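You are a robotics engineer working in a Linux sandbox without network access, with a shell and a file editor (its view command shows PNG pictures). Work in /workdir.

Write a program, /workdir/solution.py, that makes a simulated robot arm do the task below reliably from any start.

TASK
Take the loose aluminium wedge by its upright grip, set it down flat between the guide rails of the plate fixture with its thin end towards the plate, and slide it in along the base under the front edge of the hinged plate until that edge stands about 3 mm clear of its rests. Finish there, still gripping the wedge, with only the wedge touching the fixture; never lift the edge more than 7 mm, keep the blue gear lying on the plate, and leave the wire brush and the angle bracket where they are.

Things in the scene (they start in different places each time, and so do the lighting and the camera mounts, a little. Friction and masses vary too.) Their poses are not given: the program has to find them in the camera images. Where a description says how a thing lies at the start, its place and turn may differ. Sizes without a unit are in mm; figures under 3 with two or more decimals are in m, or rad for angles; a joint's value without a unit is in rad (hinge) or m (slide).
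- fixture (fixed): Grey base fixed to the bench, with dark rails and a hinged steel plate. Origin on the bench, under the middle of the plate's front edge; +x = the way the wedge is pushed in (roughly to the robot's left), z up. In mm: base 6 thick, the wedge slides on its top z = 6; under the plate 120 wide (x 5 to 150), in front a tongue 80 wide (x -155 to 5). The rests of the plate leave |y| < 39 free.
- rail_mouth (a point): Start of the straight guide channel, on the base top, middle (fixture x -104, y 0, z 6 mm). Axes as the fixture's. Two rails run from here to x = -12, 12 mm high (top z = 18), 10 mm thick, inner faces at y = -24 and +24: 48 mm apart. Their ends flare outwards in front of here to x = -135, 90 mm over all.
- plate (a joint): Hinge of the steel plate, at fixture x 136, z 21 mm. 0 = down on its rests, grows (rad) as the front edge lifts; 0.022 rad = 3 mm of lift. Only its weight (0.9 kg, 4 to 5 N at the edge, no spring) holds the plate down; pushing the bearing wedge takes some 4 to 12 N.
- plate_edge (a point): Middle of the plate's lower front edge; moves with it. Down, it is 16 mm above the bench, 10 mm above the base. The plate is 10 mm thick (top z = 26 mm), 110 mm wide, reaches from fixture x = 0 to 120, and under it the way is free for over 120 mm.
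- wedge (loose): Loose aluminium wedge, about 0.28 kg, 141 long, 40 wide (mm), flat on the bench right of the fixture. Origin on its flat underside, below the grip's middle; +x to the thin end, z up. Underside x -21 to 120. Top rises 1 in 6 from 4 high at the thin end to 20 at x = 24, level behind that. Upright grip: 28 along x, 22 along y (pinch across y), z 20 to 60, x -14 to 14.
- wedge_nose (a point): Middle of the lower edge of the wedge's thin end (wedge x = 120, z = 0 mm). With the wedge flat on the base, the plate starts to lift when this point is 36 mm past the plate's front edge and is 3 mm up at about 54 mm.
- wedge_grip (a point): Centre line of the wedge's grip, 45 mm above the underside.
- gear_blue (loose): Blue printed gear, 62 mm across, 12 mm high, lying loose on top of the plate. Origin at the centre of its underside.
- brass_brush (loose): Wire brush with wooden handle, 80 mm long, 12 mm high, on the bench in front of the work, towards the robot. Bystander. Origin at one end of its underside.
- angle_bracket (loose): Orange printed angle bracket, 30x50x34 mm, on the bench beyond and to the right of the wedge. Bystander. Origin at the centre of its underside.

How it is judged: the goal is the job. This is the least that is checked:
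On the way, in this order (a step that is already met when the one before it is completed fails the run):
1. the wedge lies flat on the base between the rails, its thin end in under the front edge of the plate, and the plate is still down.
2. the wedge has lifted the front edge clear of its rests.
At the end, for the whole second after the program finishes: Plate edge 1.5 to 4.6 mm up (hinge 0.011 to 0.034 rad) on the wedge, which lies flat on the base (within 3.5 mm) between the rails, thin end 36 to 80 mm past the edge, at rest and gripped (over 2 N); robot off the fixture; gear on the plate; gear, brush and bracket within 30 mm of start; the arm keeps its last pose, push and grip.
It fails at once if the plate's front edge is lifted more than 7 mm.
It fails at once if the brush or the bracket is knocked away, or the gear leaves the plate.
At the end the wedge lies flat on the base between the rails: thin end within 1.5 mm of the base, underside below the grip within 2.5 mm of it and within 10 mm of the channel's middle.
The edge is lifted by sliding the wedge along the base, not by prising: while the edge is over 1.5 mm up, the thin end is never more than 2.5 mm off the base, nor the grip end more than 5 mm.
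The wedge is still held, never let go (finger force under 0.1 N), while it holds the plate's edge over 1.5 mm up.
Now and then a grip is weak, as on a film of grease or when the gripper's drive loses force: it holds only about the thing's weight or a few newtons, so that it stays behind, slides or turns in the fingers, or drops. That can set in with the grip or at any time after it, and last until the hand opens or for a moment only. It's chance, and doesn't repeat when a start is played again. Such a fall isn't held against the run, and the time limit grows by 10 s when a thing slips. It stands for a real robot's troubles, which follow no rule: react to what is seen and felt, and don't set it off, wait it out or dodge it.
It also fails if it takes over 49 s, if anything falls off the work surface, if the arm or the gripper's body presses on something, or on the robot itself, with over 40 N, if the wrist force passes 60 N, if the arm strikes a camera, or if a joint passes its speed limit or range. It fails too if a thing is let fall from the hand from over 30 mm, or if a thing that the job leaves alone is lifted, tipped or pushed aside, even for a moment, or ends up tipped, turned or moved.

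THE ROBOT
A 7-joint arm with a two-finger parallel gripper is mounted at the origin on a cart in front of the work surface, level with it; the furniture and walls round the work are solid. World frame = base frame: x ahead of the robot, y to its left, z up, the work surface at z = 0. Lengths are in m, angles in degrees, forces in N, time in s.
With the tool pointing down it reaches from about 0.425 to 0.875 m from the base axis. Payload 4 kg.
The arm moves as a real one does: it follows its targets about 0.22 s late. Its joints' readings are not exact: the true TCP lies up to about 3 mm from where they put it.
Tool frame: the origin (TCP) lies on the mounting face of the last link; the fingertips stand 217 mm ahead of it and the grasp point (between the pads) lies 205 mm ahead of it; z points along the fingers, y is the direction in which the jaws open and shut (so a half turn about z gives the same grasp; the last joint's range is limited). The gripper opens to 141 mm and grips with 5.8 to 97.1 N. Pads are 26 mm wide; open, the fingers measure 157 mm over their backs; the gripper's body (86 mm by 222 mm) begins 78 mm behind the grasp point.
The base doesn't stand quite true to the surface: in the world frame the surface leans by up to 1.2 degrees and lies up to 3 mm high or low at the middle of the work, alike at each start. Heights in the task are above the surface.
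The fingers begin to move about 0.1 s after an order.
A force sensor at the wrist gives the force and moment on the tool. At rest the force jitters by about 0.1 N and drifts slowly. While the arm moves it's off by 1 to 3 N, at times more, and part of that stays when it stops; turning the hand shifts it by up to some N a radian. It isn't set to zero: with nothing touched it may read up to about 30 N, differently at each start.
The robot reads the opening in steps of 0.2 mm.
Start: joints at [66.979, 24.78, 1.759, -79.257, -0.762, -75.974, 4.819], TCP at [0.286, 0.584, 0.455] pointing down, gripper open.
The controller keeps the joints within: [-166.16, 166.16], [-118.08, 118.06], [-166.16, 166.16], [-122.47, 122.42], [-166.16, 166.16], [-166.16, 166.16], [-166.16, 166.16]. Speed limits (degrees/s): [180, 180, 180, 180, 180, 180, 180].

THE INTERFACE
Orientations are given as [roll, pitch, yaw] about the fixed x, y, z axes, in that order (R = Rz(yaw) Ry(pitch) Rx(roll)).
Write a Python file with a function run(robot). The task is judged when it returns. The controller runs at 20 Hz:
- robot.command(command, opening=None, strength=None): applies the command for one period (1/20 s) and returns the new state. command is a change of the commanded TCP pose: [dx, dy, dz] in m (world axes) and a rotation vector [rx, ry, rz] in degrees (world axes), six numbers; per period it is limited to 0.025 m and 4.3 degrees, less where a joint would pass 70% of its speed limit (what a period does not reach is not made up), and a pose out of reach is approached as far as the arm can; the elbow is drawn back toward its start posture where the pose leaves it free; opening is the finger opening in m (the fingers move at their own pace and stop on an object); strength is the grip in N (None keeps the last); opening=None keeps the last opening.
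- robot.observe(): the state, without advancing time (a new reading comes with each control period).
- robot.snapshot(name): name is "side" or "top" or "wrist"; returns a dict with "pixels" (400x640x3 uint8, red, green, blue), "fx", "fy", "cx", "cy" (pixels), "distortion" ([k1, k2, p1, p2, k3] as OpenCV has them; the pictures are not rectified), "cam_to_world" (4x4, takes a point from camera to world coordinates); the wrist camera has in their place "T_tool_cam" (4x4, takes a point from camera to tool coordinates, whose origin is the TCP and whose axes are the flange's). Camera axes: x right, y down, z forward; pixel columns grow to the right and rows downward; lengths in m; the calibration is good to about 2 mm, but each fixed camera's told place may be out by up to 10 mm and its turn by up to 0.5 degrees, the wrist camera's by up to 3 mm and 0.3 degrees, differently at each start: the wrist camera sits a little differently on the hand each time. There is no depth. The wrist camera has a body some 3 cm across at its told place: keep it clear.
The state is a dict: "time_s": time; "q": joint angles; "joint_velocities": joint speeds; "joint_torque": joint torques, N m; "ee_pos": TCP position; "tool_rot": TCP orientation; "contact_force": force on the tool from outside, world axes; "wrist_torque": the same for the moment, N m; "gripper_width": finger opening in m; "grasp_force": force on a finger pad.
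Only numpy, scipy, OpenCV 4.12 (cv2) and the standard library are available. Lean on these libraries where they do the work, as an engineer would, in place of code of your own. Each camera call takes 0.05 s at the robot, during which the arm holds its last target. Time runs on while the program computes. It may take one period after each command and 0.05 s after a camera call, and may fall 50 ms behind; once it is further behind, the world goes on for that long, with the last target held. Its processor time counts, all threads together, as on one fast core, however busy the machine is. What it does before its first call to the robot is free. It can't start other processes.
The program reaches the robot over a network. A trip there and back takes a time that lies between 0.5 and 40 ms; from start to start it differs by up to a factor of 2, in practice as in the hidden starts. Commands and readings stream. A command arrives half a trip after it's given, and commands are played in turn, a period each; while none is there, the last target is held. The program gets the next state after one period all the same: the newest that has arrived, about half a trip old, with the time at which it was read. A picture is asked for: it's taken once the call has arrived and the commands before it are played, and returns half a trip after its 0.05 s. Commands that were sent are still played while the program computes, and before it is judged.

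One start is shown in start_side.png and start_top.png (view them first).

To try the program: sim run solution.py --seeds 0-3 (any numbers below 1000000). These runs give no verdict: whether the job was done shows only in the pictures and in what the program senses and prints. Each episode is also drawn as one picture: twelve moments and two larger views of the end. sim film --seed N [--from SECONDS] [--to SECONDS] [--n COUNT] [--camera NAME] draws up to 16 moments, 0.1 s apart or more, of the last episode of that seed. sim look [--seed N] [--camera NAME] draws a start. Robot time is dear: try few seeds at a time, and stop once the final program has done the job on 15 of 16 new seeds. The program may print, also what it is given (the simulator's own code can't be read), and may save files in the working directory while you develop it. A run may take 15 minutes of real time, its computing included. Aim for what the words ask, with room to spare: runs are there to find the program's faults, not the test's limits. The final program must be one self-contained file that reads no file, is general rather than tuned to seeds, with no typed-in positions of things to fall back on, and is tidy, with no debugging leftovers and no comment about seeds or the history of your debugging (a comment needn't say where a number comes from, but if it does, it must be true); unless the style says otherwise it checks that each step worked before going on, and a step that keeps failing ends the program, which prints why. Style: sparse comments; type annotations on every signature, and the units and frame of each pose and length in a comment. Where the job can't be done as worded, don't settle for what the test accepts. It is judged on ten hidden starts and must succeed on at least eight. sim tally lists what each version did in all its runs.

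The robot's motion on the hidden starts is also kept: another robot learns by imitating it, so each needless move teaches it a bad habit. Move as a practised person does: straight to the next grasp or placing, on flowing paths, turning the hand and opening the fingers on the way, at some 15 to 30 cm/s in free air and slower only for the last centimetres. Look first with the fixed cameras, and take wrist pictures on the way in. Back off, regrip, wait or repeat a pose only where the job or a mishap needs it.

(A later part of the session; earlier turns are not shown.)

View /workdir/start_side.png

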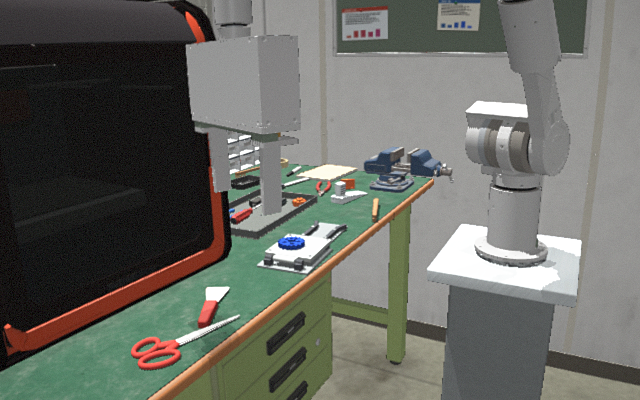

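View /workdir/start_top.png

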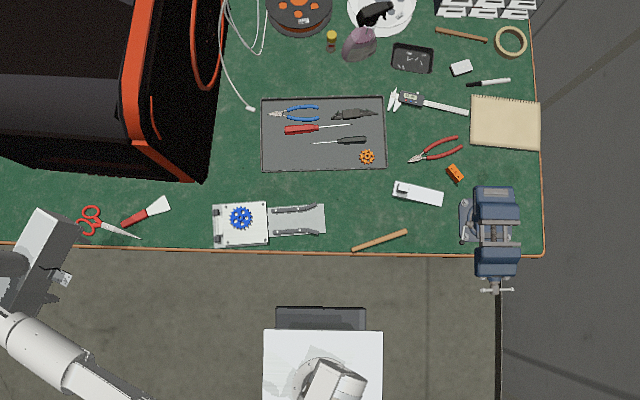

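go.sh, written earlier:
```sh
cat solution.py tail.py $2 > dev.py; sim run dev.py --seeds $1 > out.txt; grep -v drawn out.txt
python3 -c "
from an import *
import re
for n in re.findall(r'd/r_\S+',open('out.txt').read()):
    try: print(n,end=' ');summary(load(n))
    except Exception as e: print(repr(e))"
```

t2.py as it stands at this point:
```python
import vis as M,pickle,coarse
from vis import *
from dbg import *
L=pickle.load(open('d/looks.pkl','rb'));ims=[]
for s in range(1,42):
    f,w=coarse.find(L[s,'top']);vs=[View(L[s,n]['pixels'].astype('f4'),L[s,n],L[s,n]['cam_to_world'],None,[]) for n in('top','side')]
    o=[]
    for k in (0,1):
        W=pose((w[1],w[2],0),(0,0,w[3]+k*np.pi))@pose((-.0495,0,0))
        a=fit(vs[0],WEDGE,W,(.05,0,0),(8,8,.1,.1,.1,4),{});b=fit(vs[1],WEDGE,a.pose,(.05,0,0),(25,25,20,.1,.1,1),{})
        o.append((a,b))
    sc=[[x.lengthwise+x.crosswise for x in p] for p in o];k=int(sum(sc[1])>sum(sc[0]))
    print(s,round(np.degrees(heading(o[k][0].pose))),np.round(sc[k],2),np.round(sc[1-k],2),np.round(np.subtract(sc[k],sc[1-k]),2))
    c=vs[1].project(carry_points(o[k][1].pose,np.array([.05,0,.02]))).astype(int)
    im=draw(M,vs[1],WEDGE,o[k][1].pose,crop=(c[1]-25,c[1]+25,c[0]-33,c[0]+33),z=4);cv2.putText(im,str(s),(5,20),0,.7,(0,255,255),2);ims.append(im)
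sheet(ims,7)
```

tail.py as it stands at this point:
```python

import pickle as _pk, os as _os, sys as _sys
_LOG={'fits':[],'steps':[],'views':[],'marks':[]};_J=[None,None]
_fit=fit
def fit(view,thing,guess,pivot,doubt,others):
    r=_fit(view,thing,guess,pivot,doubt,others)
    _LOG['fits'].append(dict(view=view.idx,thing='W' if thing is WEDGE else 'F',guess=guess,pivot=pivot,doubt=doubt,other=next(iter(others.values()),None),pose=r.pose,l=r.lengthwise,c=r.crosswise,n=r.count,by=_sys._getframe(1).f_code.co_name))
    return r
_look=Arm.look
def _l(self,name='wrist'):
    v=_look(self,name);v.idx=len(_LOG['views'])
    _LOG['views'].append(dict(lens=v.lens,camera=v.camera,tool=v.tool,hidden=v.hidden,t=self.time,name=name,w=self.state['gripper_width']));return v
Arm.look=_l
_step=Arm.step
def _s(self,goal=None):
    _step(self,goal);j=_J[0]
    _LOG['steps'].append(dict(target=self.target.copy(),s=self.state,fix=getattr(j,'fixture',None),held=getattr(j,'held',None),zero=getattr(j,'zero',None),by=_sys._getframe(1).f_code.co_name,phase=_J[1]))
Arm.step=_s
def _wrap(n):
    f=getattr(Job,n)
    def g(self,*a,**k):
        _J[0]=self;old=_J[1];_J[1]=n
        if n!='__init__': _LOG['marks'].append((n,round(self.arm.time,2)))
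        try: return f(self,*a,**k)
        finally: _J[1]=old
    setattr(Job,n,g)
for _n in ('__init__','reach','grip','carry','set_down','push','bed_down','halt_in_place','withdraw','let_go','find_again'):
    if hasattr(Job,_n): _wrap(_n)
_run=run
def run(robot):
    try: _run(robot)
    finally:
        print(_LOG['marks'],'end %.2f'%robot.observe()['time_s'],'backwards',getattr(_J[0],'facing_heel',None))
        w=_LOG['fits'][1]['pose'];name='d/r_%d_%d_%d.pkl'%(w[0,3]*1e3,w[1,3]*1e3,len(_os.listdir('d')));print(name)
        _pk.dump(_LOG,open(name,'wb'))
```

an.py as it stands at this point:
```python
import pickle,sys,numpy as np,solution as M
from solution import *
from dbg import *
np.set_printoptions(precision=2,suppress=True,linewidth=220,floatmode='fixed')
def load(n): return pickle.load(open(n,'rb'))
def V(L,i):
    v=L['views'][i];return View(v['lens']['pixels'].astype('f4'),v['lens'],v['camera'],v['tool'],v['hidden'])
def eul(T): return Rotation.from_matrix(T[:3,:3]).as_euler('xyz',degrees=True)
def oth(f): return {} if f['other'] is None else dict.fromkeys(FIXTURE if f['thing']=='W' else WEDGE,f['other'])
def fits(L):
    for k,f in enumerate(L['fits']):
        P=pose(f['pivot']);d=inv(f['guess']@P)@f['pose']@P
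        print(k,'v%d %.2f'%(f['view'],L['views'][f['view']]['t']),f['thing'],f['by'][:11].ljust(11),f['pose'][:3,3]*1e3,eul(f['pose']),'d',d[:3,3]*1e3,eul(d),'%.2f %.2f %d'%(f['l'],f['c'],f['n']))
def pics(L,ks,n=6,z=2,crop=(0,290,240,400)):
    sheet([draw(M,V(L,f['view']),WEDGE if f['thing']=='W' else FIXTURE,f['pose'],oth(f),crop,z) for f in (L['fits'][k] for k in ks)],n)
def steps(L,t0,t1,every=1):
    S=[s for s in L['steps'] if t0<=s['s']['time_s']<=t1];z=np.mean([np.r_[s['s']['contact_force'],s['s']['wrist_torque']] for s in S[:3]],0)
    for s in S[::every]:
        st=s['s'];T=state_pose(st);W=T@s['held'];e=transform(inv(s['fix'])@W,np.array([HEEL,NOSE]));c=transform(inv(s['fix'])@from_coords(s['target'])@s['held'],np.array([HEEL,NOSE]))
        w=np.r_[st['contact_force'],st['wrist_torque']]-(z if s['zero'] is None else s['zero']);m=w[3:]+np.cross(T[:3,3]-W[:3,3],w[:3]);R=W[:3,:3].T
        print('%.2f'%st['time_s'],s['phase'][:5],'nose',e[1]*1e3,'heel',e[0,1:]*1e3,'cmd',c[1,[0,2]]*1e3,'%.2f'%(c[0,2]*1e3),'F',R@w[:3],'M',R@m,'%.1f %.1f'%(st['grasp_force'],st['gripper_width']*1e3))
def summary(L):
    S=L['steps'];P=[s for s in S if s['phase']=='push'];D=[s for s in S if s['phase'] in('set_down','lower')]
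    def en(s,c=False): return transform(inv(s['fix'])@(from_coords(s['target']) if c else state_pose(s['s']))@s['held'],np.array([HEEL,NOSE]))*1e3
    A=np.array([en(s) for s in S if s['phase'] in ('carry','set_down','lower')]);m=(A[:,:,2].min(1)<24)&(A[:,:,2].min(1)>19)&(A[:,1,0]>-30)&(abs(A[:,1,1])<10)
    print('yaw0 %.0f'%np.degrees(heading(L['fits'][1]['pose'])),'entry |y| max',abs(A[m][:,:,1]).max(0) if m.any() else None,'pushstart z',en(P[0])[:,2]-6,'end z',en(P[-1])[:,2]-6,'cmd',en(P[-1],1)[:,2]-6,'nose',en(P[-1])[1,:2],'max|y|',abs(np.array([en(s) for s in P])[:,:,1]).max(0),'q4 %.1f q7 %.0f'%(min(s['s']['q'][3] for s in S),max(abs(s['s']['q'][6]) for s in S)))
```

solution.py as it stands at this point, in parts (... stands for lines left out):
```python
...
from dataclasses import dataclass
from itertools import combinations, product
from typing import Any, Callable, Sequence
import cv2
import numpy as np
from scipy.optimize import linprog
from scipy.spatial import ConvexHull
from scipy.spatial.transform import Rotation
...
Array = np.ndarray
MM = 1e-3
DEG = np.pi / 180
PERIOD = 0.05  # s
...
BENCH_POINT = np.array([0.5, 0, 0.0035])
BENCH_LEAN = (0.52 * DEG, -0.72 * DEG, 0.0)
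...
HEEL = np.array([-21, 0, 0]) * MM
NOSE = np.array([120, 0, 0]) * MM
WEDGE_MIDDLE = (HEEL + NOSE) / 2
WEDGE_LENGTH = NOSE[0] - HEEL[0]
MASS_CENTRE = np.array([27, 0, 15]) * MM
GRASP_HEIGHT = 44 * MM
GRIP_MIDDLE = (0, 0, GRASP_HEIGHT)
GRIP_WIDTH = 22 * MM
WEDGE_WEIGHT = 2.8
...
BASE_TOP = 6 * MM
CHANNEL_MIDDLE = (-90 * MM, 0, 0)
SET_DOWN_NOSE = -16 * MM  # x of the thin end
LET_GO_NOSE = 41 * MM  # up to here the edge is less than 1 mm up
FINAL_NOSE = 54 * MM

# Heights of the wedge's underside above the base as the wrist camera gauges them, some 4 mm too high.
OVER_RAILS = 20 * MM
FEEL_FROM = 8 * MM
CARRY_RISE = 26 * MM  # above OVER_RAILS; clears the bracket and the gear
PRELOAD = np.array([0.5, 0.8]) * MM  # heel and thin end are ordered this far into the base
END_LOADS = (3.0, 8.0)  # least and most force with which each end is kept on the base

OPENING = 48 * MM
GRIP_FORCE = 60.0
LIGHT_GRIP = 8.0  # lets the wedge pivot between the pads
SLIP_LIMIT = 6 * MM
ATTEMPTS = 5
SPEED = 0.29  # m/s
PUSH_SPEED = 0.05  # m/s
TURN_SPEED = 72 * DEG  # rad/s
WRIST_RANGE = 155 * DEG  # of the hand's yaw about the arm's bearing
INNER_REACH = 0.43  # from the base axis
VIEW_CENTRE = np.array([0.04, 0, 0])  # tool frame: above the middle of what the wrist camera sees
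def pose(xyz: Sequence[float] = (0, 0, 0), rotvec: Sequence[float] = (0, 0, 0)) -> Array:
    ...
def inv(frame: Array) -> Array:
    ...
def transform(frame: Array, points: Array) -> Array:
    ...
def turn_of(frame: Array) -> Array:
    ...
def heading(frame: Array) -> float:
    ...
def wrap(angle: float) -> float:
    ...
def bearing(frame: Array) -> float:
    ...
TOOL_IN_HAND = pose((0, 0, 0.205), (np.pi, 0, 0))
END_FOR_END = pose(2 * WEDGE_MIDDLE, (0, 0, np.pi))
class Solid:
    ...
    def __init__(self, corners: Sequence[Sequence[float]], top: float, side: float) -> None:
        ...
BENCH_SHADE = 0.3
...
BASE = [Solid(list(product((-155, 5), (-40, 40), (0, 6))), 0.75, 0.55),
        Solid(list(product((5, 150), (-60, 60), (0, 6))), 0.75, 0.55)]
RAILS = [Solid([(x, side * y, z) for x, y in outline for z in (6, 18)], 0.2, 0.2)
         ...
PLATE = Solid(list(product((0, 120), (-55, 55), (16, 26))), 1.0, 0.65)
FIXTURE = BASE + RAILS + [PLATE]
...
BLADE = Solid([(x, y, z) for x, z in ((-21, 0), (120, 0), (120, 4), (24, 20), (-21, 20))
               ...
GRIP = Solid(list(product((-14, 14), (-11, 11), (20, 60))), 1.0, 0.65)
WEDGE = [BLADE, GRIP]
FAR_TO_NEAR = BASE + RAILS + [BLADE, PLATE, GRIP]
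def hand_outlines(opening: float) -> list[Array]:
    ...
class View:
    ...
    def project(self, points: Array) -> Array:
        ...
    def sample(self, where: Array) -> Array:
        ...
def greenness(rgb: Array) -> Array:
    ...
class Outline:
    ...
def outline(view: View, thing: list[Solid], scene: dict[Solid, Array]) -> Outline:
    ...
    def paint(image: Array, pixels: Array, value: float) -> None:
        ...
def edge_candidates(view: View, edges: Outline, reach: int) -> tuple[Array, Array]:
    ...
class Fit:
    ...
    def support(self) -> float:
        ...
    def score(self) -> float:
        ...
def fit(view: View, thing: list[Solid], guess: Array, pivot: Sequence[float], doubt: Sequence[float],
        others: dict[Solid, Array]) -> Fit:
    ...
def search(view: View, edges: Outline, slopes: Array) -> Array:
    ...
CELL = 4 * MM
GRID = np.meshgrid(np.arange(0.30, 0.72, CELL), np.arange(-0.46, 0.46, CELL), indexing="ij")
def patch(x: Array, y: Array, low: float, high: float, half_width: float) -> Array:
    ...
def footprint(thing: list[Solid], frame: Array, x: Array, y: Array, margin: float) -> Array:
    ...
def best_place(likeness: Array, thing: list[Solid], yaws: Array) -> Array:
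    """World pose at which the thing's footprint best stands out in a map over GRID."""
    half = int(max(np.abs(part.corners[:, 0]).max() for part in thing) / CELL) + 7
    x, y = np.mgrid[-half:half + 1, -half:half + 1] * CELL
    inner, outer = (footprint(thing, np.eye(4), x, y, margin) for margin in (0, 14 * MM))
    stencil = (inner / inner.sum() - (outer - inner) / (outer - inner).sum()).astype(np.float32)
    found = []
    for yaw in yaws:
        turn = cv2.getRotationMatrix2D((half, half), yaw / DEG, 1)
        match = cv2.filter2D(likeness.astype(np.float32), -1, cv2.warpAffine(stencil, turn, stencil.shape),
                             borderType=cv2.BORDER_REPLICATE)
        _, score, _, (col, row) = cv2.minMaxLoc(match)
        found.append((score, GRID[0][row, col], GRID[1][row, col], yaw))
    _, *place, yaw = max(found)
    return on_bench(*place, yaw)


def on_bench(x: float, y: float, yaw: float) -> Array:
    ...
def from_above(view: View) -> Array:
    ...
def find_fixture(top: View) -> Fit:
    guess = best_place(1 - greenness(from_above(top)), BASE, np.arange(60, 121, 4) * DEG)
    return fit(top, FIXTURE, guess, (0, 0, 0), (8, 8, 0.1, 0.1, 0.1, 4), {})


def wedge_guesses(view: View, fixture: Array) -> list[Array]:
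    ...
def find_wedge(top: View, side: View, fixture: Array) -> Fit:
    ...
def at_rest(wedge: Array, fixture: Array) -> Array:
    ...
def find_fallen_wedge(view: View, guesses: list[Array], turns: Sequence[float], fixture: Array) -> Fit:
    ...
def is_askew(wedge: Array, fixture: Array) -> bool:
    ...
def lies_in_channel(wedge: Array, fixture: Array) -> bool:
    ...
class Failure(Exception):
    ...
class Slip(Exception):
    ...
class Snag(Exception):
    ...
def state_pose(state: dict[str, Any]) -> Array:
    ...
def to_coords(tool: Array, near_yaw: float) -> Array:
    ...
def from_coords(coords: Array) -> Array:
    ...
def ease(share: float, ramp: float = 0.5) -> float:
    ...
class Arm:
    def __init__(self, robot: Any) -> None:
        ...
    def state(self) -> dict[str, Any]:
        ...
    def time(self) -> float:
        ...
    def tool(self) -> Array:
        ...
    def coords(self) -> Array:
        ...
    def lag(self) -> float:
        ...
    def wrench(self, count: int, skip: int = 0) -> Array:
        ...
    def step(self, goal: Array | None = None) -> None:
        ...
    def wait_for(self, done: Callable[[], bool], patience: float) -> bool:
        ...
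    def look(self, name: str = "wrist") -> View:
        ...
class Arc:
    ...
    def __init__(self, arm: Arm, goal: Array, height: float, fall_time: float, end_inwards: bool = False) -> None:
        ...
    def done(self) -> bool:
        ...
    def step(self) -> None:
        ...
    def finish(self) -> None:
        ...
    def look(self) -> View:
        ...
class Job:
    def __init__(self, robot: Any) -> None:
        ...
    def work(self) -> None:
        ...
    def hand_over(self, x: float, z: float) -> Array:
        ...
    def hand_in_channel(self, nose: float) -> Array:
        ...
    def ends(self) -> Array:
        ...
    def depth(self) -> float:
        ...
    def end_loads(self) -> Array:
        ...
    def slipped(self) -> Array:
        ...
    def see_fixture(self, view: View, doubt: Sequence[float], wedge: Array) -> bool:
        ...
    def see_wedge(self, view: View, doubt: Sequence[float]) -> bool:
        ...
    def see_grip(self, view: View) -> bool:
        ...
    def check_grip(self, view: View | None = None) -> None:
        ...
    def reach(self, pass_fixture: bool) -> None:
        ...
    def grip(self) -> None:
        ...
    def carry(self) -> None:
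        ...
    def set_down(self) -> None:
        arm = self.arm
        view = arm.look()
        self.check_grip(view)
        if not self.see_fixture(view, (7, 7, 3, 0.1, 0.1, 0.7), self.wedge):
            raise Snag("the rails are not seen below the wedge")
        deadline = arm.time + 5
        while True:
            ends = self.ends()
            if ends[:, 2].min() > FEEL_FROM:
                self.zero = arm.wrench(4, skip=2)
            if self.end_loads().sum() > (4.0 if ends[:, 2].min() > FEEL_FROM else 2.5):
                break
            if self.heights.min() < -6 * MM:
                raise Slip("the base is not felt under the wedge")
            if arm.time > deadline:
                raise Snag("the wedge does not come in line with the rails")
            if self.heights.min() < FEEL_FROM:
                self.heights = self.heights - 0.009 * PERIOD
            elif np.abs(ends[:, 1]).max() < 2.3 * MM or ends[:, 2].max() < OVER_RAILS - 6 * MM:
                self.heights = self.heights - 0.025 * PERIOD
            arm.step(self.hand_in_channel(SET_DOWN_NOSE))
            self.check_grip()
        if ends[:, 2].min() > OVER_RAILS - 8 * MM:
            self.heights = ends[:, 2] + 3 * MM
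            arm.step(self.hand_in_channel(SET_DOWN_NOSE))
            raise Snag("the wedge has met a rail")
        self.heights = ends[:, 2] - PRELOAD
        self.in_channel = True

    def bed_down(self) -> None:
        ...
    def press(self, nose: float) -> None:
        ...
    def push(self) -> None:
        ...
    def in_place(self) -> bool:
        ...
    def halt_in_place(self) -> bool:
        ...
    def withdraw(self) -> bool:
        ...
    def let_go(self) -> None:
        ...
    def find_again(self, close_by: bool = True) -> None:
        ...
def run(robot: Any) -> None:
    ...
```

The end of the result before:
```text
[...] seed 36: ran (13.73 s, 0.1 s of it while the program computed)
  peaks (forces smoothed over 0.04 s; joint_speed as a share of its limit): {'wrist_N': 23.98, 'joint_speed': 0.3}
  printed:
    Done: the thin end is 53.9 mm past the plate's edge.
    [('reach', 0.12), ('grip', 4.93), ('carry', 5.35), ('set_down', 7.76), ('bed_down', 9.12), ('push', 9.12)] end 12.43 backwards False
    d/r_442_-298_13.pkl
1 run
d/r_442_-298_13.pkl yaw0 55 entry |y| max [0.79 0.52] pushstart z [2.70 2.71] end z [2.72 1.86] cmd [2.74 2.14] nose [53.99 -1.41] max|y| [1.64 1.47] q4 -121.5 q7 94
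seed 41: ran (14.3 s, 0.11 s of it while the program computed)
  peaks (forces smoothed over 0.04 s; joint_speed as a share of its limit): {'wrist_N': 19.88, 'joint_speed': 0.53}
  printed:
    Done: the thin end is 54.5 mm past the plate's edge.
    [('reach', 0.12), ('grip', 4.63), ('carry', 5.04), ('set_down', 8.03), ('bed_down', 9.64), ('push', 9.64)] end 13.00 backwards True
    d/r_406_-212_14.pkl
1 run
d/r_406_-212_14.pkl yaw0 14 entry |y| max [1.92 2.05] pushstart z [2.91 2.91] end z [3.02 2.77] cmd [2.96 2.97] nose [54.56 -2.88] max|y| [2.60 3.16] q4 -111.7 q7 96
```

```bash
cd /workdir; sed -i 's/BORDER_REPLICATE/BORDER_CONSTANT/; s/best_place(1 - greenness/best_place(-greenness/' solution.py; cat > t3.py <<'E'
from an import *
K=pickle.load(open('d/looks.pkl','rb'));o=[]
for s in range(1,42):
  v=[View(K[s,n]['pixels'].astype('f4'),K[s,n],K[s,n]['cam_to_world'],None,[]) for n in('top','side')];f=find_fixture(v[0]);w=find_wedge(*v,f.pose)
  o.append((np.degrees(heading(w.pose)),f.lengthwise,w.lengthwise))
print(np.array(o).T)
E
python3 t3.py; python3 -c "
from an import *
L=load('d/r_516_-187_11.pkl');steps(L,9.1,15,2);L=load('d/r_406_-212_14.pkl');steps(L,9.4,15,2)"
```

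```text
[[-139.20 -106.02   -4.71  -94.42   77.08   95.97   41.68   72.40  -62.39    9.04 -127.61   74.65  -57.05  -58.84  -52.95  -82.28  149.25 -110.64   90.87  -17.13  -15.52   95.97   80.88  -53.86  -41.51  -68.92 -138.84
  -163.07  128.21   34.87   87.00  131.88  173.89   67.16  133.18   54.35  129.98  151.43   60.03  114.00 -164.99]
 [   0.85    0.84    0.89    0.87    0.88    0.85    0.89    0.86    0.80    0.89    0.75    0.89    0.79    0.86    0.76    0.87    0.88    0.90    0.83    0.72    0.89    0.86    0.80    0.86    0.85    0.87    0.90
     0.84    0.87    0.91    0.85    0.87    0.78    0.89    0.86    0.68    0.89    0.74    0.69    0.77    0.85]
 [   0.85    0.94    0.92    0.95    0.92    0.94    0.90    0.94    0.93    0.91    0.92    0.96    0.97    0.99    0.90    0.95    0.95    0.92    0.92    0.89    0.87    0.93    0.93    0.99    0.97    0.92    0.93
     0.89    0.99    0.87    0.97    0.98    0.93    0.94    0.98    0.87    0.98    0.82    0.92    0.98    0.83]]
9.12 set_d nose [-17.14  -0.34   9.97] heel [-0.68  9.97] cmd [-16.00   7.65] 7.65 F [ 0.06 -0.07 -0.02] M [ 0.02  0.01 -0.00] 59.6 21.7
9.22 set_d nose [-17.15  -0.33   9.08] heel [-0.68  9.08] cmd [-16.00   6.75] 6.75 F [0.18 0.34 0.15] M [-0.09  0.04 -0.00] 59.6 21.7
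9.32 set_d nose [-17.19  -0.38   8.29] heel [-0.76  8.29] cmd [-16.00   5.85] 5.85 F [-0.46  0.56  2.06] M [-0.06 -0.24  0.02] 59.6 21.7
9.42 push nose [-17.23  -0.49   7.92] heel [-0.89  7.93] cmd [-16.95   7.16] 7.46 F [ 0.08  1.73 10.24] M [ 0.10 -0.37  0.03] 59.6 21.7
9.52 push nose [-17.20  -0.46   7.89] heel [-0.88  7.90] cmd [-15.45   7.16] 7.48 F [ 0.35  2.22 13.92] M [ 0.17 -0.38  0.03] 59.6 21.7
9.68 push nose [-17.23  -0.62   7.86] heel [-0.87  7.89] cmd [-12.75   7.16] 7.51 F [-0.24  2.23 13.68] M [ 0.17 -0.40  0.16] 59.7 21.7
9.78 push nose [-17.25  -0.92   7.83] heel [-0.82  7.91] cmd [-8.85  7.16] 7.52 F [-0.40  2.20 13.24] M [ 0.17 -0.42  0.16] 59.7 21.7
9.88 push nose [-17.34  -1.07   7.56] heel [-0.71  7.98] cmd [-3.95  7.16] 7.53 F [-3.00  1.11 12.03] M [ 0.16 -0.68  0.04] 59.6 21.7
10.05 push nose [-14.16  -1.72   7.09] heel [-1.21  8.07] cmd [1.05 7.16] 7.53 F [-3.30  0.09 14.68] M [ 0.25 -0.77  0.06] 59.6 21.7
10.15 push nose [-12.37  -1.92   6.98] heel [-0.97  8.09] cmd [6.05 7.16] 7.53 F [-3.59 -0.10 13.63] M [ 0.20 -0.93  0.04] 59.6 21.7
10.25 push nose [-8.88 -1.95  6.96] heel [-0.88  8.09] cmd [11.05  7.21] 7.53 F [-3.76 -0.14 13.94] M [ 0.23 -0.99  0.03] 59.6 21.7
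10.42 push nose [-1.79 -1.98  6.95] heel [-0.78  8.09] cmd [16.05  7.23] 7.53 F [-3.43  0.52 13.30] M [ 0.06 -0.93  0.03] 59.6 21.7
10.52 push nose [ 1.94 -2.04  6.99] heel [-0.91  8.09] cmd [21.05  7.26] 7.53 F [-3.36  0.24 14.09] M [ 0.15 -0.86  0.03] 59.6 21.7
10.62 push nose [ 5.38 -2.08  6.97] heel [-0.83  8.10] cmd [26.05  7.26] 7.53 F [-4.19  0.09 13.35] M [ 0.18 -1.04  0.03] 59.6 21.7
10.78 push nose [13.19 -2.15  6.98] heel [-0.94  8.05] cmd [31.05  7.30] 7.53 F [-3.00  0.41 13.68] M [ 0.11 -0.79  0.03] 59.6 21.7
10.88 push nose [17.04 -2.25  7.04] heel [-1.15  8.06] cmd [36.05  7.30] 7.53 F [-3.36  0.03 13.85] M [ 0.21 -0.84  0.04] 59.6 21.7
10.98 push nose [20.37 -2.30  7.01] heel [-1.05  8.08] cmd [41.05  7.31] 7.53 F [-4.01 -0.14 13.55] M [ 0.23 -0.98  0.02] 59.6 21.7
11.14 push nose [27.86 -2.39  7.04] heel [-1.18  8.06] cmd [46.05  7.34] 7.53 F [-3.30 -0.02 13.48] M [ 0.21 -0.84  0.02] 59.6 21.7
11.24 push nose [31.75 -2.49  7.08] heel [-1.35  8.08] cmd [50.56  7.34] 7.53 F [-3.17  0.37 13.89] M [ 0.13 -0.77  0.03] 59.6 21.7
11.34 push nose [35.20 -2.54  7.03] heel [-1.30  8.07] cmd [54.42  7.35] 7.53 F [-4.17 -0.17 13.15] M [ 0.25 -0.75  0.01] 59.6 21.7
11.50 push nose [40.07 -2.49  6.85] heel [-1.15  8.07] cmd [57.53  7.36] 7.53 F [-6.37 -0.03 12.98] M [ 0.24 -0.96  0.01] 59.6 21.7
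11.60 push nose [42.51 -2.53  6.84] heel [-1.11  8.08] cmd [59.91  7.40] 7.53 F [-6.68 -0.15 13.00] M [ 0.26 -1.03  0.03] 59.6 21.7
11.70 push nose [44.75 -2.54  6.84] heel [-1.10  8.07] cmd [61.87  7.47] 7.53 F [-6.58 -0.02 13.03] M [ 0.25 -1.02  0.04] 59.6 21.7
11.86 push nose [48.08 -2.55  6.86] heel [-1.15  8.06] cmd [63.33  7.52] 7.53 F [-6.28 -0.18 12.70] M [ 0.30 -0.95  0.04] 59.6 21.7
11.96 push nose [49.47 -2.58  6.89] heel [-1.23  8.08] cmd [64.53  7.56] 7.53 F [-6.22 -0.30 12.71] M [ 0.31 -0.92  0.03] 59.6 21.7
12.06 push nose [50.50 -2.55  6.87] heel [-1.22  8.06] cmd [65.73  7.59] 7.53 F [-6.54 -0.02 12.94] M [ 0.26 -0.99  0.04] 59.6 21.7
12.16 push nose [51.65 -2.57  6.88] heel [-1.27  8.06] cmd [66.93  7.64] 7.53 F [-6.56 -0.20 12.90] M [ 0.30 -1.01  0.02] 59.6 21.7
12.26 push nose [52.78 -2.52  6.88] heel [-1.29  8.06] cmd [68.13  7.69] 7.53 F [-6.54 -0.20 13.38] M [ 0.30 -0.98  0.01] 59.6 21.7
12.36 push nose [53.85 -2.52  6.91] heel [-1.38  8.06] cmd [54.00  7.74] 7.53 F [-5.43 -0.19 13.16] M [ 0.31 -0.84  0.01] 59.6 21.7
12.46 push nose [54.05 -2.58  7.49] heel [-1.45  7.84] cmd [54.00  7.75] 7.54 F [-1.47  1.55 23.81] M [ 0.33 -0.62  0.01] 59.6 21.7
12.56 push nose [54.20 -2.57  7.87] heel [-1.48  7.78] cmd [54.00  7.75] 7.74 F [ 0.11  2.06 24.79] M [ 0.31 -0.35 -0.04] 59.6 21.7
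9.44 set_d nose [-17.31  -0.37  10.87] heel [-0.66 10.83] cmd [-16.00   8.10] 8.10 F [-0.52  0.33 -0.30] M [-0.06 -0.12  0.01] 59.7 21.7
9.54 set_d nose [-17.34  -0.28   9.74] heel [-0.58  9.73] cmd [-16.00   7.20] 7.20 F [-0.03  0.12 -0.53] M [-0.03 -0.00  0.01] 59.7 21.7
9.64 set_d nose [-17.38  -0.28   9.01] heel [-0.62  8.99] cmd [-16.00   6.30] 6.30 F [0.12 0.78 5.60] M [ 0.05 -0.15  0.01] 59.7 21.7
9.74 push nose [-17.39  -0.38   8.85] heel [-0.72  8.86] cmd [-16.48   8.17] 8.51 F [ 1.65  3.17 17.99] M [ 0.31 -0.07 -0.00] 59.7 21.7
9.84 push nose [-17.69  -0.75   8.66] heel [-1.10  8.85] cmd [-14.38   8.17] 8.70 F [ 2.15  3.09 22.54] M [ 0.27 -0.15  0.00] 59.7 21.7
10.01 push nose [-17.82  -0.74   8.22] heel [-1.08  8.96] cmd [-11.08   8.17] 8.86 F [-1.05  1.83 16.78] M [ 0.20 -0.44  0.01] 59.7 21.7
10.11 push nose [-17.87  -0.75   8.14] heel [-1.10  9.00] cmd [-6.58  8.17] 8.94 F [-0.64  1.87 16.31] M [ 0.19 -0.50  0.00] 59.7 21.7
10.21 push nose [-17.93  -0.90   8.02] heel [-1.01  9.02] cmd [-1.58  8.17] 8.99 F [-1.07  1.59 15.28] M [ 0.20 -0.68  0.14] 59.7 21.7
10.37 push nose [-12.72  -1.88   7.82] heel [-1.75  9.11] cmd [3.42 8.21] 8.99 F [-2.91  0.46 13.73] M [ 0.14 -0.81  0.05] 59.9 21.7
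10.47 push nose [-9.15 -2.03  7.83] heel [-1.90  9.13] cmd [8.42 8.21] 8.99 F [-3.27  0.62 13.09] M [ 0.06 -0.87  0.02] 59.9 21.7
10.57 push nose [-5.35 -2.11  7.82] heel [-1.93  9.13] cmd [13.42  8.24] 8.99 F [-3.54  0.29 13.22] M [ 0.13 -0.95  0.03] 59.9 21.7
10.72 push nose [ 2.05 -2.20  7.85] heel [-2.05  9.12] cmd [18.42  8.26] 8.99 F [-2.86  0.27 13.81] M [ 0.13 -0.78  0.01] 59.9 21.7
10.82 push nose [ 5.76 -2.28  7.87] heel [-2.13  9.13] cmd [23.42  8.26] 8.99 F [-3.60  0.09 13.31] M [ 0.18 -0.92  0.03] 59.9 21.7
10.93 push nose [ 9.62 -2.33  7.88] heel [-2.15  9.14] cmd [28.42  8.30] 8.99 F [-3.44  0.37 13.74] M [ 0.12 -0.86  0.03] 59.9 21.7
11.09 push nose [17.43 -2.41  7.93] heel [-2.27  9.15] cmd [33.42  8.31] 8.99 F [-3.55  0.29 13.66] M [ 0.14 -0.90  0.02] 59.9 21.7
11.19 push nose [20.87 -2.42  7.93] heel [-2.29  9.16] cmd [38.42  8.32] 8.99 F [-3.37 -0.17 13.63] M [ 0.24 -0.83  0.03] 59.9 21.7
11.29 push nose [24.46 -2.43  7.85] heel [-2.31  9.14] cmd [43.42  8.33] 8.99 F [-3.70  0.31 13.82] M [ 0.12 -0.92  0.02] 59.9 21.7
11.46 push nose [31.79 -2.34  7.79] heel [-2.33  9.15] cmd [48.12  8.36] 8.99 F [-3.22  0.18 14.85] M [ 0.15 -0.86  0.03] 59.9 21.7
11.56 push nose [34.90 -2.23  7.71] heel [-2.32  9.17] cmd [51.95  8.37] 8.99 F [-3.56 -0.12 13.82] M [ 0.23 -0.88 -0.00] 59.9 21.7
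11.66 push nose [35.56 -2.32  7.38] heel [-2.19  9.28] cmd [55.34  8.43] 8.99 F [-5.63 -0.03 11.09] M [ 0.19 -1.19 -0.01] 59.9 21.7
11.82 push nose [38.92 -2.67  7.23] heel [-2.06  9.30] cmd [58.52  8.56] 8.93 F [-5.39 -0.24 11.82] M [ 0.24 -1.14  0.01] 60.0 21.7
11.93 push nose [41.24 -2.64  7.30] heel [-2.04  9.30] cmd [61.12  8.65] 8.90 F [-5.98  0.22 11.69] M [ 0.16 -1.21  0.00] 60.0 21.7
12.03 push nose [43.38 -2.66  7.36] heel [-2.03  9.29] cmd [63.32  8.77] 8.86 F [-5.92  0.35 12.27] M [ 0.15 -1.14  0.01] 60.0 21.7
12.19 push nose [47.08 -2.69  7.50] heel [-2.09  9.24] cmd [64.99  8.85] 8.85 F [-5.54  0.60 12.10] M [ 0.12 -0.93  0.01] 60.0 21.7
12.29 push nose [48.50 -2.72  7.58] heel [-2.13  9.24] cmd [66.22  8.88] 8.85 F [-6.27  0.19 12.72] M [ 0.23 -1.05  0.01] 60.0 21.7
12.39 push nose [49.68 -2.76  7.61] heel [-2.17  9.22] cmd [67.42  8.94] 8.85 F [-6.02  0.28 12.31] M [ 0.24 -0.97  0.01] 60.0 21.7
12.49 push nose [51.01 -2.81  7.67] heel [-2.24  9.22] cmd [68.62  8.97] 8.85 F [-5.81  0.45 11.87] M [ 0.19 -0.88  0.03] 60.0 21.7
12.59 push nose [52.37 -2.87  7.72] heel [-2.33  9.21] cmd [69.82  8.97] 8.85 F [-5.61  0.44 11.76] M [ 0.21 -0.82  0.01] 60.0 21.7
12.69 push nose [53.62 -2.95  7.74] heel [-2.42  9.21] cmd [54.00  8.97] 8.85 F [-6.07  0.54 11.67] M [ 0.19 -0.92  0.03] 60.0 21.7
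12.79 push nose [54.75 -2.84  7.95] heel [-2.58  9.13] cmd [54.00  8.97] 8.85 F [-4.82  0.65 15.31] M [ 0.26 -0.65 -0.02] 60.0 21.7
12.89 push nose [54.53 -3.16  8.73] heel [-2.51  9.01] cmd [54.00  8.97] 8.91 F [ 1.41  0.00 14.75] M [ 0.34 -0.07 -0.03] 60.0 21.7
```

```bash
cd /workdir; sed -i 's/END_LOADS = (3.0, 8.0)/END_LOADS = (2.5, 6.5)/; s/self.heights - 0.009 \* PERIOD/self.heights - 0.008 * PERIOD/' solution.py
python3 - <<'E'
s=open('tail.py').read()
s=s.replace("""    try: _run(robot)
""","""    try:
        _run(robot);j=_J[0];_J[1]='after'
        if hasattr(j,'facing_heel'):
            for _ in range(22): j.arm.step()
            j.arm.look()
""")
open('tail.py','w').write(s)
s=open('an.py').read()
s=s[:s.index('def summary')]+'''def summary(L):
    S=L['steps'];P=[s for s in S if s['phase']=='push'];Z=[s for s in S if s['phase']=='after']
    def en(s,c=False): return transform(inv(s['fix'])@(from_coords(s['target']) if c else state_pose(s['s']))@s['held'],np.array([HEEL,NOSE]))*1e3
    A=np.array([en(s) for s in S if s['phase'] in ('set_down',)]);m=(A[:,:,2].min(1)<24)&(A[:,:,2].min(1)>19)
    E=np.array([en(s) for s in Z]);z0=en(P[0])[:,2]
    ld=[]
    for s in Z:
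        st=s['s'];T=state_pose(st);W=T@s['held'];w=np.r_[st['contact_force'],st['wrist_torque']]-s['zero'];n=-(w[3:]+np.cross(T[:3,3]-transform(W,HEEL),w[:3]))@W[:3,1]/.141;ld.append((w[2]-n,n))
    G=[f for f in L['fits'] if f['by']=='see_grip' and f['doubt'][0]<1]
    lift=''
    fx=Z[-1]['fix'];hs=[]
    vs=[f['view'] for f in G if L['views'][f['view']]['t']>P[0]['s']['time_s']]
    for i in (vs[0],len(L['views'])-1):
        v=V(L,i);o=dict.fromkeys(WEDGE,v.tool@Z[-1]['held'])|dict.fromkeys(FIXTURE,fx);r=fit(v,[PLATE],fx,(0,0,.026),(3,3,5,.1,.1,.5),o);hs.append((inv(fx)@r.pose)[2,3]*1e3 if r.count>30 else np.nan)
    print('entry|y|',abs(A[m][:,:,1]).max(0) if m.any() else None,'touch',z0-6,'after: depth %.1f..%.1f'%(E[:,1,0].min(),E[:,1,0].max()),'y %.1f'%abs(E[:,:,1]).max(),'dz',E[:,:,2].max(0)-z0,'minload',np.min(ld,0),'plate %.1f'%(hs[1]-hs[0]),'stay %.2f'%min(f['c'] for f in G),'q4 %.1f q7 %.0f'%(min(s['s']['q'][3] for s in S),max(abs(s['s']['q'][6]) for s in S)))
'''
open('an.py','w').write(s)
import json
json.dump([dict(phase='carry',when='True',opening=.0225),
dict(phase='carry',when='dt>1.3',opening=.0225),
dict(phase='carry',when='j.depth()>-.06 and dt>1',opening=.0225),
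dict(phase='push',when='j.depth()>.015',opening=.0225)],open('inj.json','w'))
E
for s in 8 9 10 11; do bash go.sh $s inject.py; done
```

```text
seed 8: ran (23.63 s, 0.66 s of it while the program computed)
  peaks (forces smoothed over 0.04 s; joint_speed as a share of its limit): {'wrist_N': 45.03, 'joint_speed': 0.31}
  printed:
    INJECT {'phase': 'carry', 'when': 'True', 'opening': 0.0225} 4.9833
    5.8 s: the wedge is not seen where it was in the fingers
    11.8 s: the grip is not between the fingers
    Done: the thin end is 57.6 mm past the plate's edge.
    [('reach', 0.12), ('grip', 4.57), ('carry', 4.98), ('let_go', 5.8), ('find_again', 7.15), ('reach', 8.73), ('grip', 10.86), ('carry', 11.27), ('let_go', 11.83), ('find_again', 12.88), ('grip', 13.85), ('carry', 14.31), ('set_down', 17.02), ('bed_down', 18.38), ('push', 18.38)] end 22.33 backwards False
    d/r_418_-196_15.pkl
1 run
d/r_418_-196_15.pkl entry|y| [0.56 0.22] touch [3.45 3.43] after: depth 57.6..57.7 y 0.9 dz [-0.03 -0.40] minload [8.14 3.72] plate 1.7 stay 0.01 q4 -118.1 q7 104
seed 9: ran (22.17 s, 0.45 s of it while the program computed)
  peaks (forces smoothed over 0.04 s; joint_speed as a share of its limit): {'wrist_N': 38.56, 'joint_speed': 0.38}
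  printed:
    INJECT {'phase': 'carry', 'when': 'dt>1.3', 'opening': 0.0225} 5.825
    6.1 s: the wedge is not seen where it was in the fingers
    Done: the thin end is 54.3 mm past the plate's edge.
    [('reach', 0.12), ('grip', 4.08), ('carry', 4.48), ('let_go', 6.13), ('find_again', 7.43), ('reach', 8.86), ('grip', 11.1), ('carry', 11.51), ('set_down', 14.75), ('bed_down', 16.31), ('push', 16.41)] end 20.88 backwards False
    d/r_511_-115_16.pkl
1 run
d/r_511_-115_16.pkl entry|y| [0.90 1.26] touch [1.30 1.29] after: depth 54.2..54.3 y 1.7 dz [-0.18  1.18] minload [10.12 -0.87] plate 2.1 stay 0.02 q4 -118.0 q7 84
seed 10: ran (19.75 s, 0.16 s of it while the program computed)
  peaks (forces smoothed over 0.04 s; joint_speed as a share of its limit): {'wrist_N': 16.82, 'joint_speed': 0.31}
  printed:
    5.1 s: the fingers have lost force
    INJECT {'phase': 'carry', 'when': 'j.depth()>-.06 and dt>1', 'opening': 0.0225} 8.6167
    8.9 s: the wedge has moved in the fingers
    Done: the thin end is 55.9 mm past the plate's edge.
    [('reach', 0.12), ('grip', 4.53), ('carry', 4.93), ('let_go', 5.13), ('find_again', 5.48), ('grip', 6.44), ('carry', 6.86), ('let_go', 8.93), ('find_again', 9.88), ('grip', 10.88), ('carry', 11.34), ('set_down', 13.01), ('bed_down', 14.46), ('push', 14.46)] end 18.40 backwards False
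    d/r_432_-180_17.pkl
1 run
d/r_432_-180_17.pkl entry|y| [0.92 0.58] touch [2.44 2.44] after: depth 53.8..55.9 y 1.7 dz [-0.51 -0.92] minload [ 1.72 -2.12] plate 1.9 stay 0.04 q4 -119.5 q7 96
seed 11: ran (17.57 s, 0.1 s of it while the program computed)
  peaks (forces smoothed over 0.04 s; joint_speed as a share of its limit): {'wrist_N': 9.46, 'joint_speed': 0.47}
  printed:
    8.9 s: the rails are not seen below the wedge
    10.5 s: the rails are not seen below the wedge
    12.0 s: the rails are not seen below the wedge
    13.6 s: the rails are not seen below the wedge
    15.1 s: the rails are not seen below the wedge
    Stopped: the wedge was not in place after 5 attempts.
    [('reach', 0.12), ('grip', 4.72), ('carry', 5.12), ('set_down', 8.87), ('carry', 8.93), ('set_down', 10.41), ('carry', 10.47), ('set_down', 11.95), ('carry', 12.02), ('set_down', 13.5), ('carry', 13.57), ('set_down', 15.04)] end 16.27 backwards True
    d/r_408_-300_18.pkl
1 run
d/r_408_-300_18.pkl IndexError('too many indices for array: array is 1-dimensional, but 3 were indexed')
```

```bash
cd /workdir; python3 -c "
from an import *
L=load('d/r_408_-300_18.pkl')
K=[k for k,f in enumerate(L['fits']) if f['thing']=='F'];L2=dict(L,fits=[L['fits'][k] for k in K[:7]]);fits(L2);pics(L,K[1:7],n=3,z=3,crop=(100,290,220,420))
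for n in ('418_-196_15','511_-115_16'):
  L=load('d/r_%s.pkl'%n);F=np.array([s['s']['contact_force'] for s in L['steps']]);k=np.linalg.norm(F-F[0],axis=1).argmax();t=L['steps'][k]['s']['time_s'];print(n,t)
  for s in L['steps'][k-12:k+8]: print('%.2f'%s['s']['time_s'],s['phase'],s['s']['ee_pos']*1e3,s['target'][2]*1e3+205,s['s']['contact_force']-F[0],s['s']['gripper_width'],s['s']['grasp_force'])
"
```

View /workdir/v.png

```text
0 v0 0.06 F find_fixtur [458.42 154.67   4.38] [-0.62 -0.63 80.30] d [ 3.05 -1.92 -0.00] [0.00 0.00 0.30] 0.81 0.84 200
1 v2 2.58 F see_fixture [470.78 149.76   3.80] [-0.63 -0.67 81.14] d [ -2.76 -14.32  -0.76] [-0.00 -0.04  0.83] 0.78 0.47 416
2 v14 8.57 F see_fixture [466.45 160.23   1.93] [-0.63 -0.67 81.34] d [ 9.66  5.58 -1.92] [-0.00 -0.00  0.21] 0.85 0.70 35
3 v15 8.93 F see_fixture [467.20 160.10   2.54] [-0.63 -0.67 81.12] d [ 9.66  5.16 -1.33] [-0.00 -0.00 -0.01] 0.92 0.63 37
4 v17 9.74 F see_fixture [466.20 160.52   2.36] [-0.64 -0.67 81.42] d [ 9.91  5.76 -1.50] [-0.00 -0.00  0.28] 0.91 0.74 34
5 v18 10.16 F see_fixture [466.45 160.42   2.11] [-0.64 -0.67 81.42] d [ 9.85  5.50 -1.74] [-0.00 -0.00  0.28] 0.88 0.69 34
6 v19 10.47 F see_fixture [467.06 160.06   2.36] [-0.63 -0.67 81.15] d [ 9.59  5.26 -1.50] [-0.00 -0.00  0.01] 0.90 0.61 37
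418_-196_15 6.9
6.30 let_go [ 432.69 -175.05  292.79] 283.29398635321814 [0.57 0.10 0.31] 0.022557 60.0
6.35 let_go [ 432.28 -174.98  290.61] 281.54398635321814 [ 0.98  0.37 -0.16] 0.022557 60.0
6.40 let_go [ 431.85 -174.91  288.51] 279.79398635321814 [ 0.71 -0.44 -0.23] 0.022557 60.0
6.45 let_go [ 431.44 -174.88  286.52] 278.04398635321814 [ 0.79 -0.17  0.08] 0.022557 60.0
6.50 let_go [ 431.17 -174.88  284.53] 276.29398635321814 [ 0.62 -0.58 -0.05] 0.022557 60.0
6.55 let_go [ 431.17 -175.01  282.67] 274.5439863532181 [ 0.73 -0.53 -0.04] 0.022557 60.0
6.60 let_go [ 431.16 -175.09  280.83] 272.7939863532181 [ 0.69 -0.34  0.12] 0.022557 60.0
6.65 let_go [ 431.15 -175.15  279.01] 271.0439863532181 [ 0.37 -0.29  0.24] 0.022557 60.0
6.70 let_go [ 431.13 -175.19  277.21] 269.2939863532181 [ 0.74 -0.14 -0.31] 0.022557 60.0
6.75 let_go [ 431.12 -175.25  275.43] 267.5439863532181 [ 0.72 -0.08  0.14] 0.022557 60.0
6.80 let_go [ 431.29 -175.39  274.64] 265.7939863532181 [-1.58  2.09 19.79] 0.022557 60.0
6.85 let_go [ 431.41 -175.56  274.32] 274.66486391109083 [-4.32  4.86 36.39] 0.022557 60.0
6.90 let_go [ 431.49 -175.72  274.10] 274.66486391109083 [-5.44  6.64 46.98] 0.022557 23.562812063464662
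6.95 let_go [ 431.47 -175.73  274.09] 274.66486391109083 [-5.26  6.31 45.31] 0.022557 22.64658912215964
7.00 let_go [ 432.02 -175.81  274.32] 274.66486391109083 [ 0.37  3.61 33.46] 0.024966000000000002 16.65740338889009
7.05 let_go [ 433.28 -176.04  274.63] 274.66486391109083 [ 3.52  3.30 25.31] 0.030222000000000002 12.757820627011824
7.10 let_go [ 434.24 -176.33  274.91] 274.66486391109083 [ 5.81 -0.20 18.86] 0.036792000000000005 9.34321982628262
7.15 let_go [ 434.02 -176.57  274.93] 274.66486391109083 [ 2.56 -0.80 19.11] 0.043362000000000005 9.437796394340694
7.32 find_again [ 434.16 -176.61  274.99] 274.7863109306544 [ 4.35 -1.15 18.22] 0.047742 9.204027086379938
7.37 find_again [ 434.15 -176.60  274.98] 275.6200815168272 [ 4.23 -1.23 18.53] 0.047961000000000004 9.262119348859414
511_-115_16 7.1833
6.58 let_go [465.35  -2.31 296.75] 286.4033498048059 [-1.41 -0.98 -0.28] 0.022557 60.0
6.63 let_go [465.15  -2.31 294.54] 284.6533498048059 [-1.19 -0.67 -0.19] 0.022557 60.0
6.68 let_go [465.03  -2.26 292.35] 282.9033498048059 [-1.33 -1.00 -0.46] 0.022557 60.0
6.73 let_go [464.93  -2.23 290.21] 281.1533498048059 [-1.41 -1.33 -0.24] 0.022557 60.0
6.78 let_go [464.87  -2.23 288.15] 279.4033498048059 [-1.24 -1.28 -0.41] 0.022557 60.0
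6.83 let_go [464.81  -2.22 286.14] 277.6533498048059 [-1.22 -1.11 -0.09] 0.022557 60.0
6.88 let_go [464.78  -2.20 284.18] 275.9033498048059 [-1.23 -1.37 -0.16] 0.022557 60.0
6.93 let_go [464.77  -2.19 282.29] 274.1533498048059 [-1.01 -1.40  0.19] 0.022557 60.0
6.98 let_go [464.75  -2.17 280.43] 272.4033498048059 [-1.53 -1.11  0.24] 0.022557 60.0
7.03 let_go [464.74  -2.16 278.58] 270.6533498048059 [-1.38 -1.44 -0.32] 0.022557 60.0
7.08 let_go [464.74  -2.17 276.83] 268.9033498048059 [-1.09  0.33 11.24] 0.022557 60.0
7.13 let_go [465.01  -2.20 276.63] 276.85656577116083 [-4.72  0.75 25.14] 0.022557 60.0
7.18 let_go [465.14  -2.28 276.46] 276.85656577116083 [-7.47  2.10 39.37] 0.022557 19.83238550746819
7.23 let_go [465.14  -2.27 276.47] 276.85656577116083 [-7.53  1.86 38.04] 0.022557 19.179908799467853
7.28 let_go [465.24  -1.79 276.52] 276.85656577116083 [-7.44  5.21 34.62] 0.024747 17.55389806231673
7.33 let_go [465.55  -1.54 276.68] 276.85656577116083 [-3.64  4.34 26.81] 0.030222000000000002 13.422149143880233
7.38 let_go [465.73  -1.56 276.80] 276.85656577116083 [-2.64  3.45 23.86] 0.036792000000000005 11.890199581102934
7.43 let_go [465.81  -1.52 276.86] 276.85656577116083 [-2.20  3.51 21.64] 0.043143 10.647300513228402
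7.55 find_again [465.91  -1.55 276.78] 276.97789600167596 [-1.35  2.88 18.83] 0.047523 9.47149813931901
7.60 find_again [465.86  -1.64 276.80] 277.81089420935643 [-1.46  2.16 19.26] 0.047742 9.615260430146009
```

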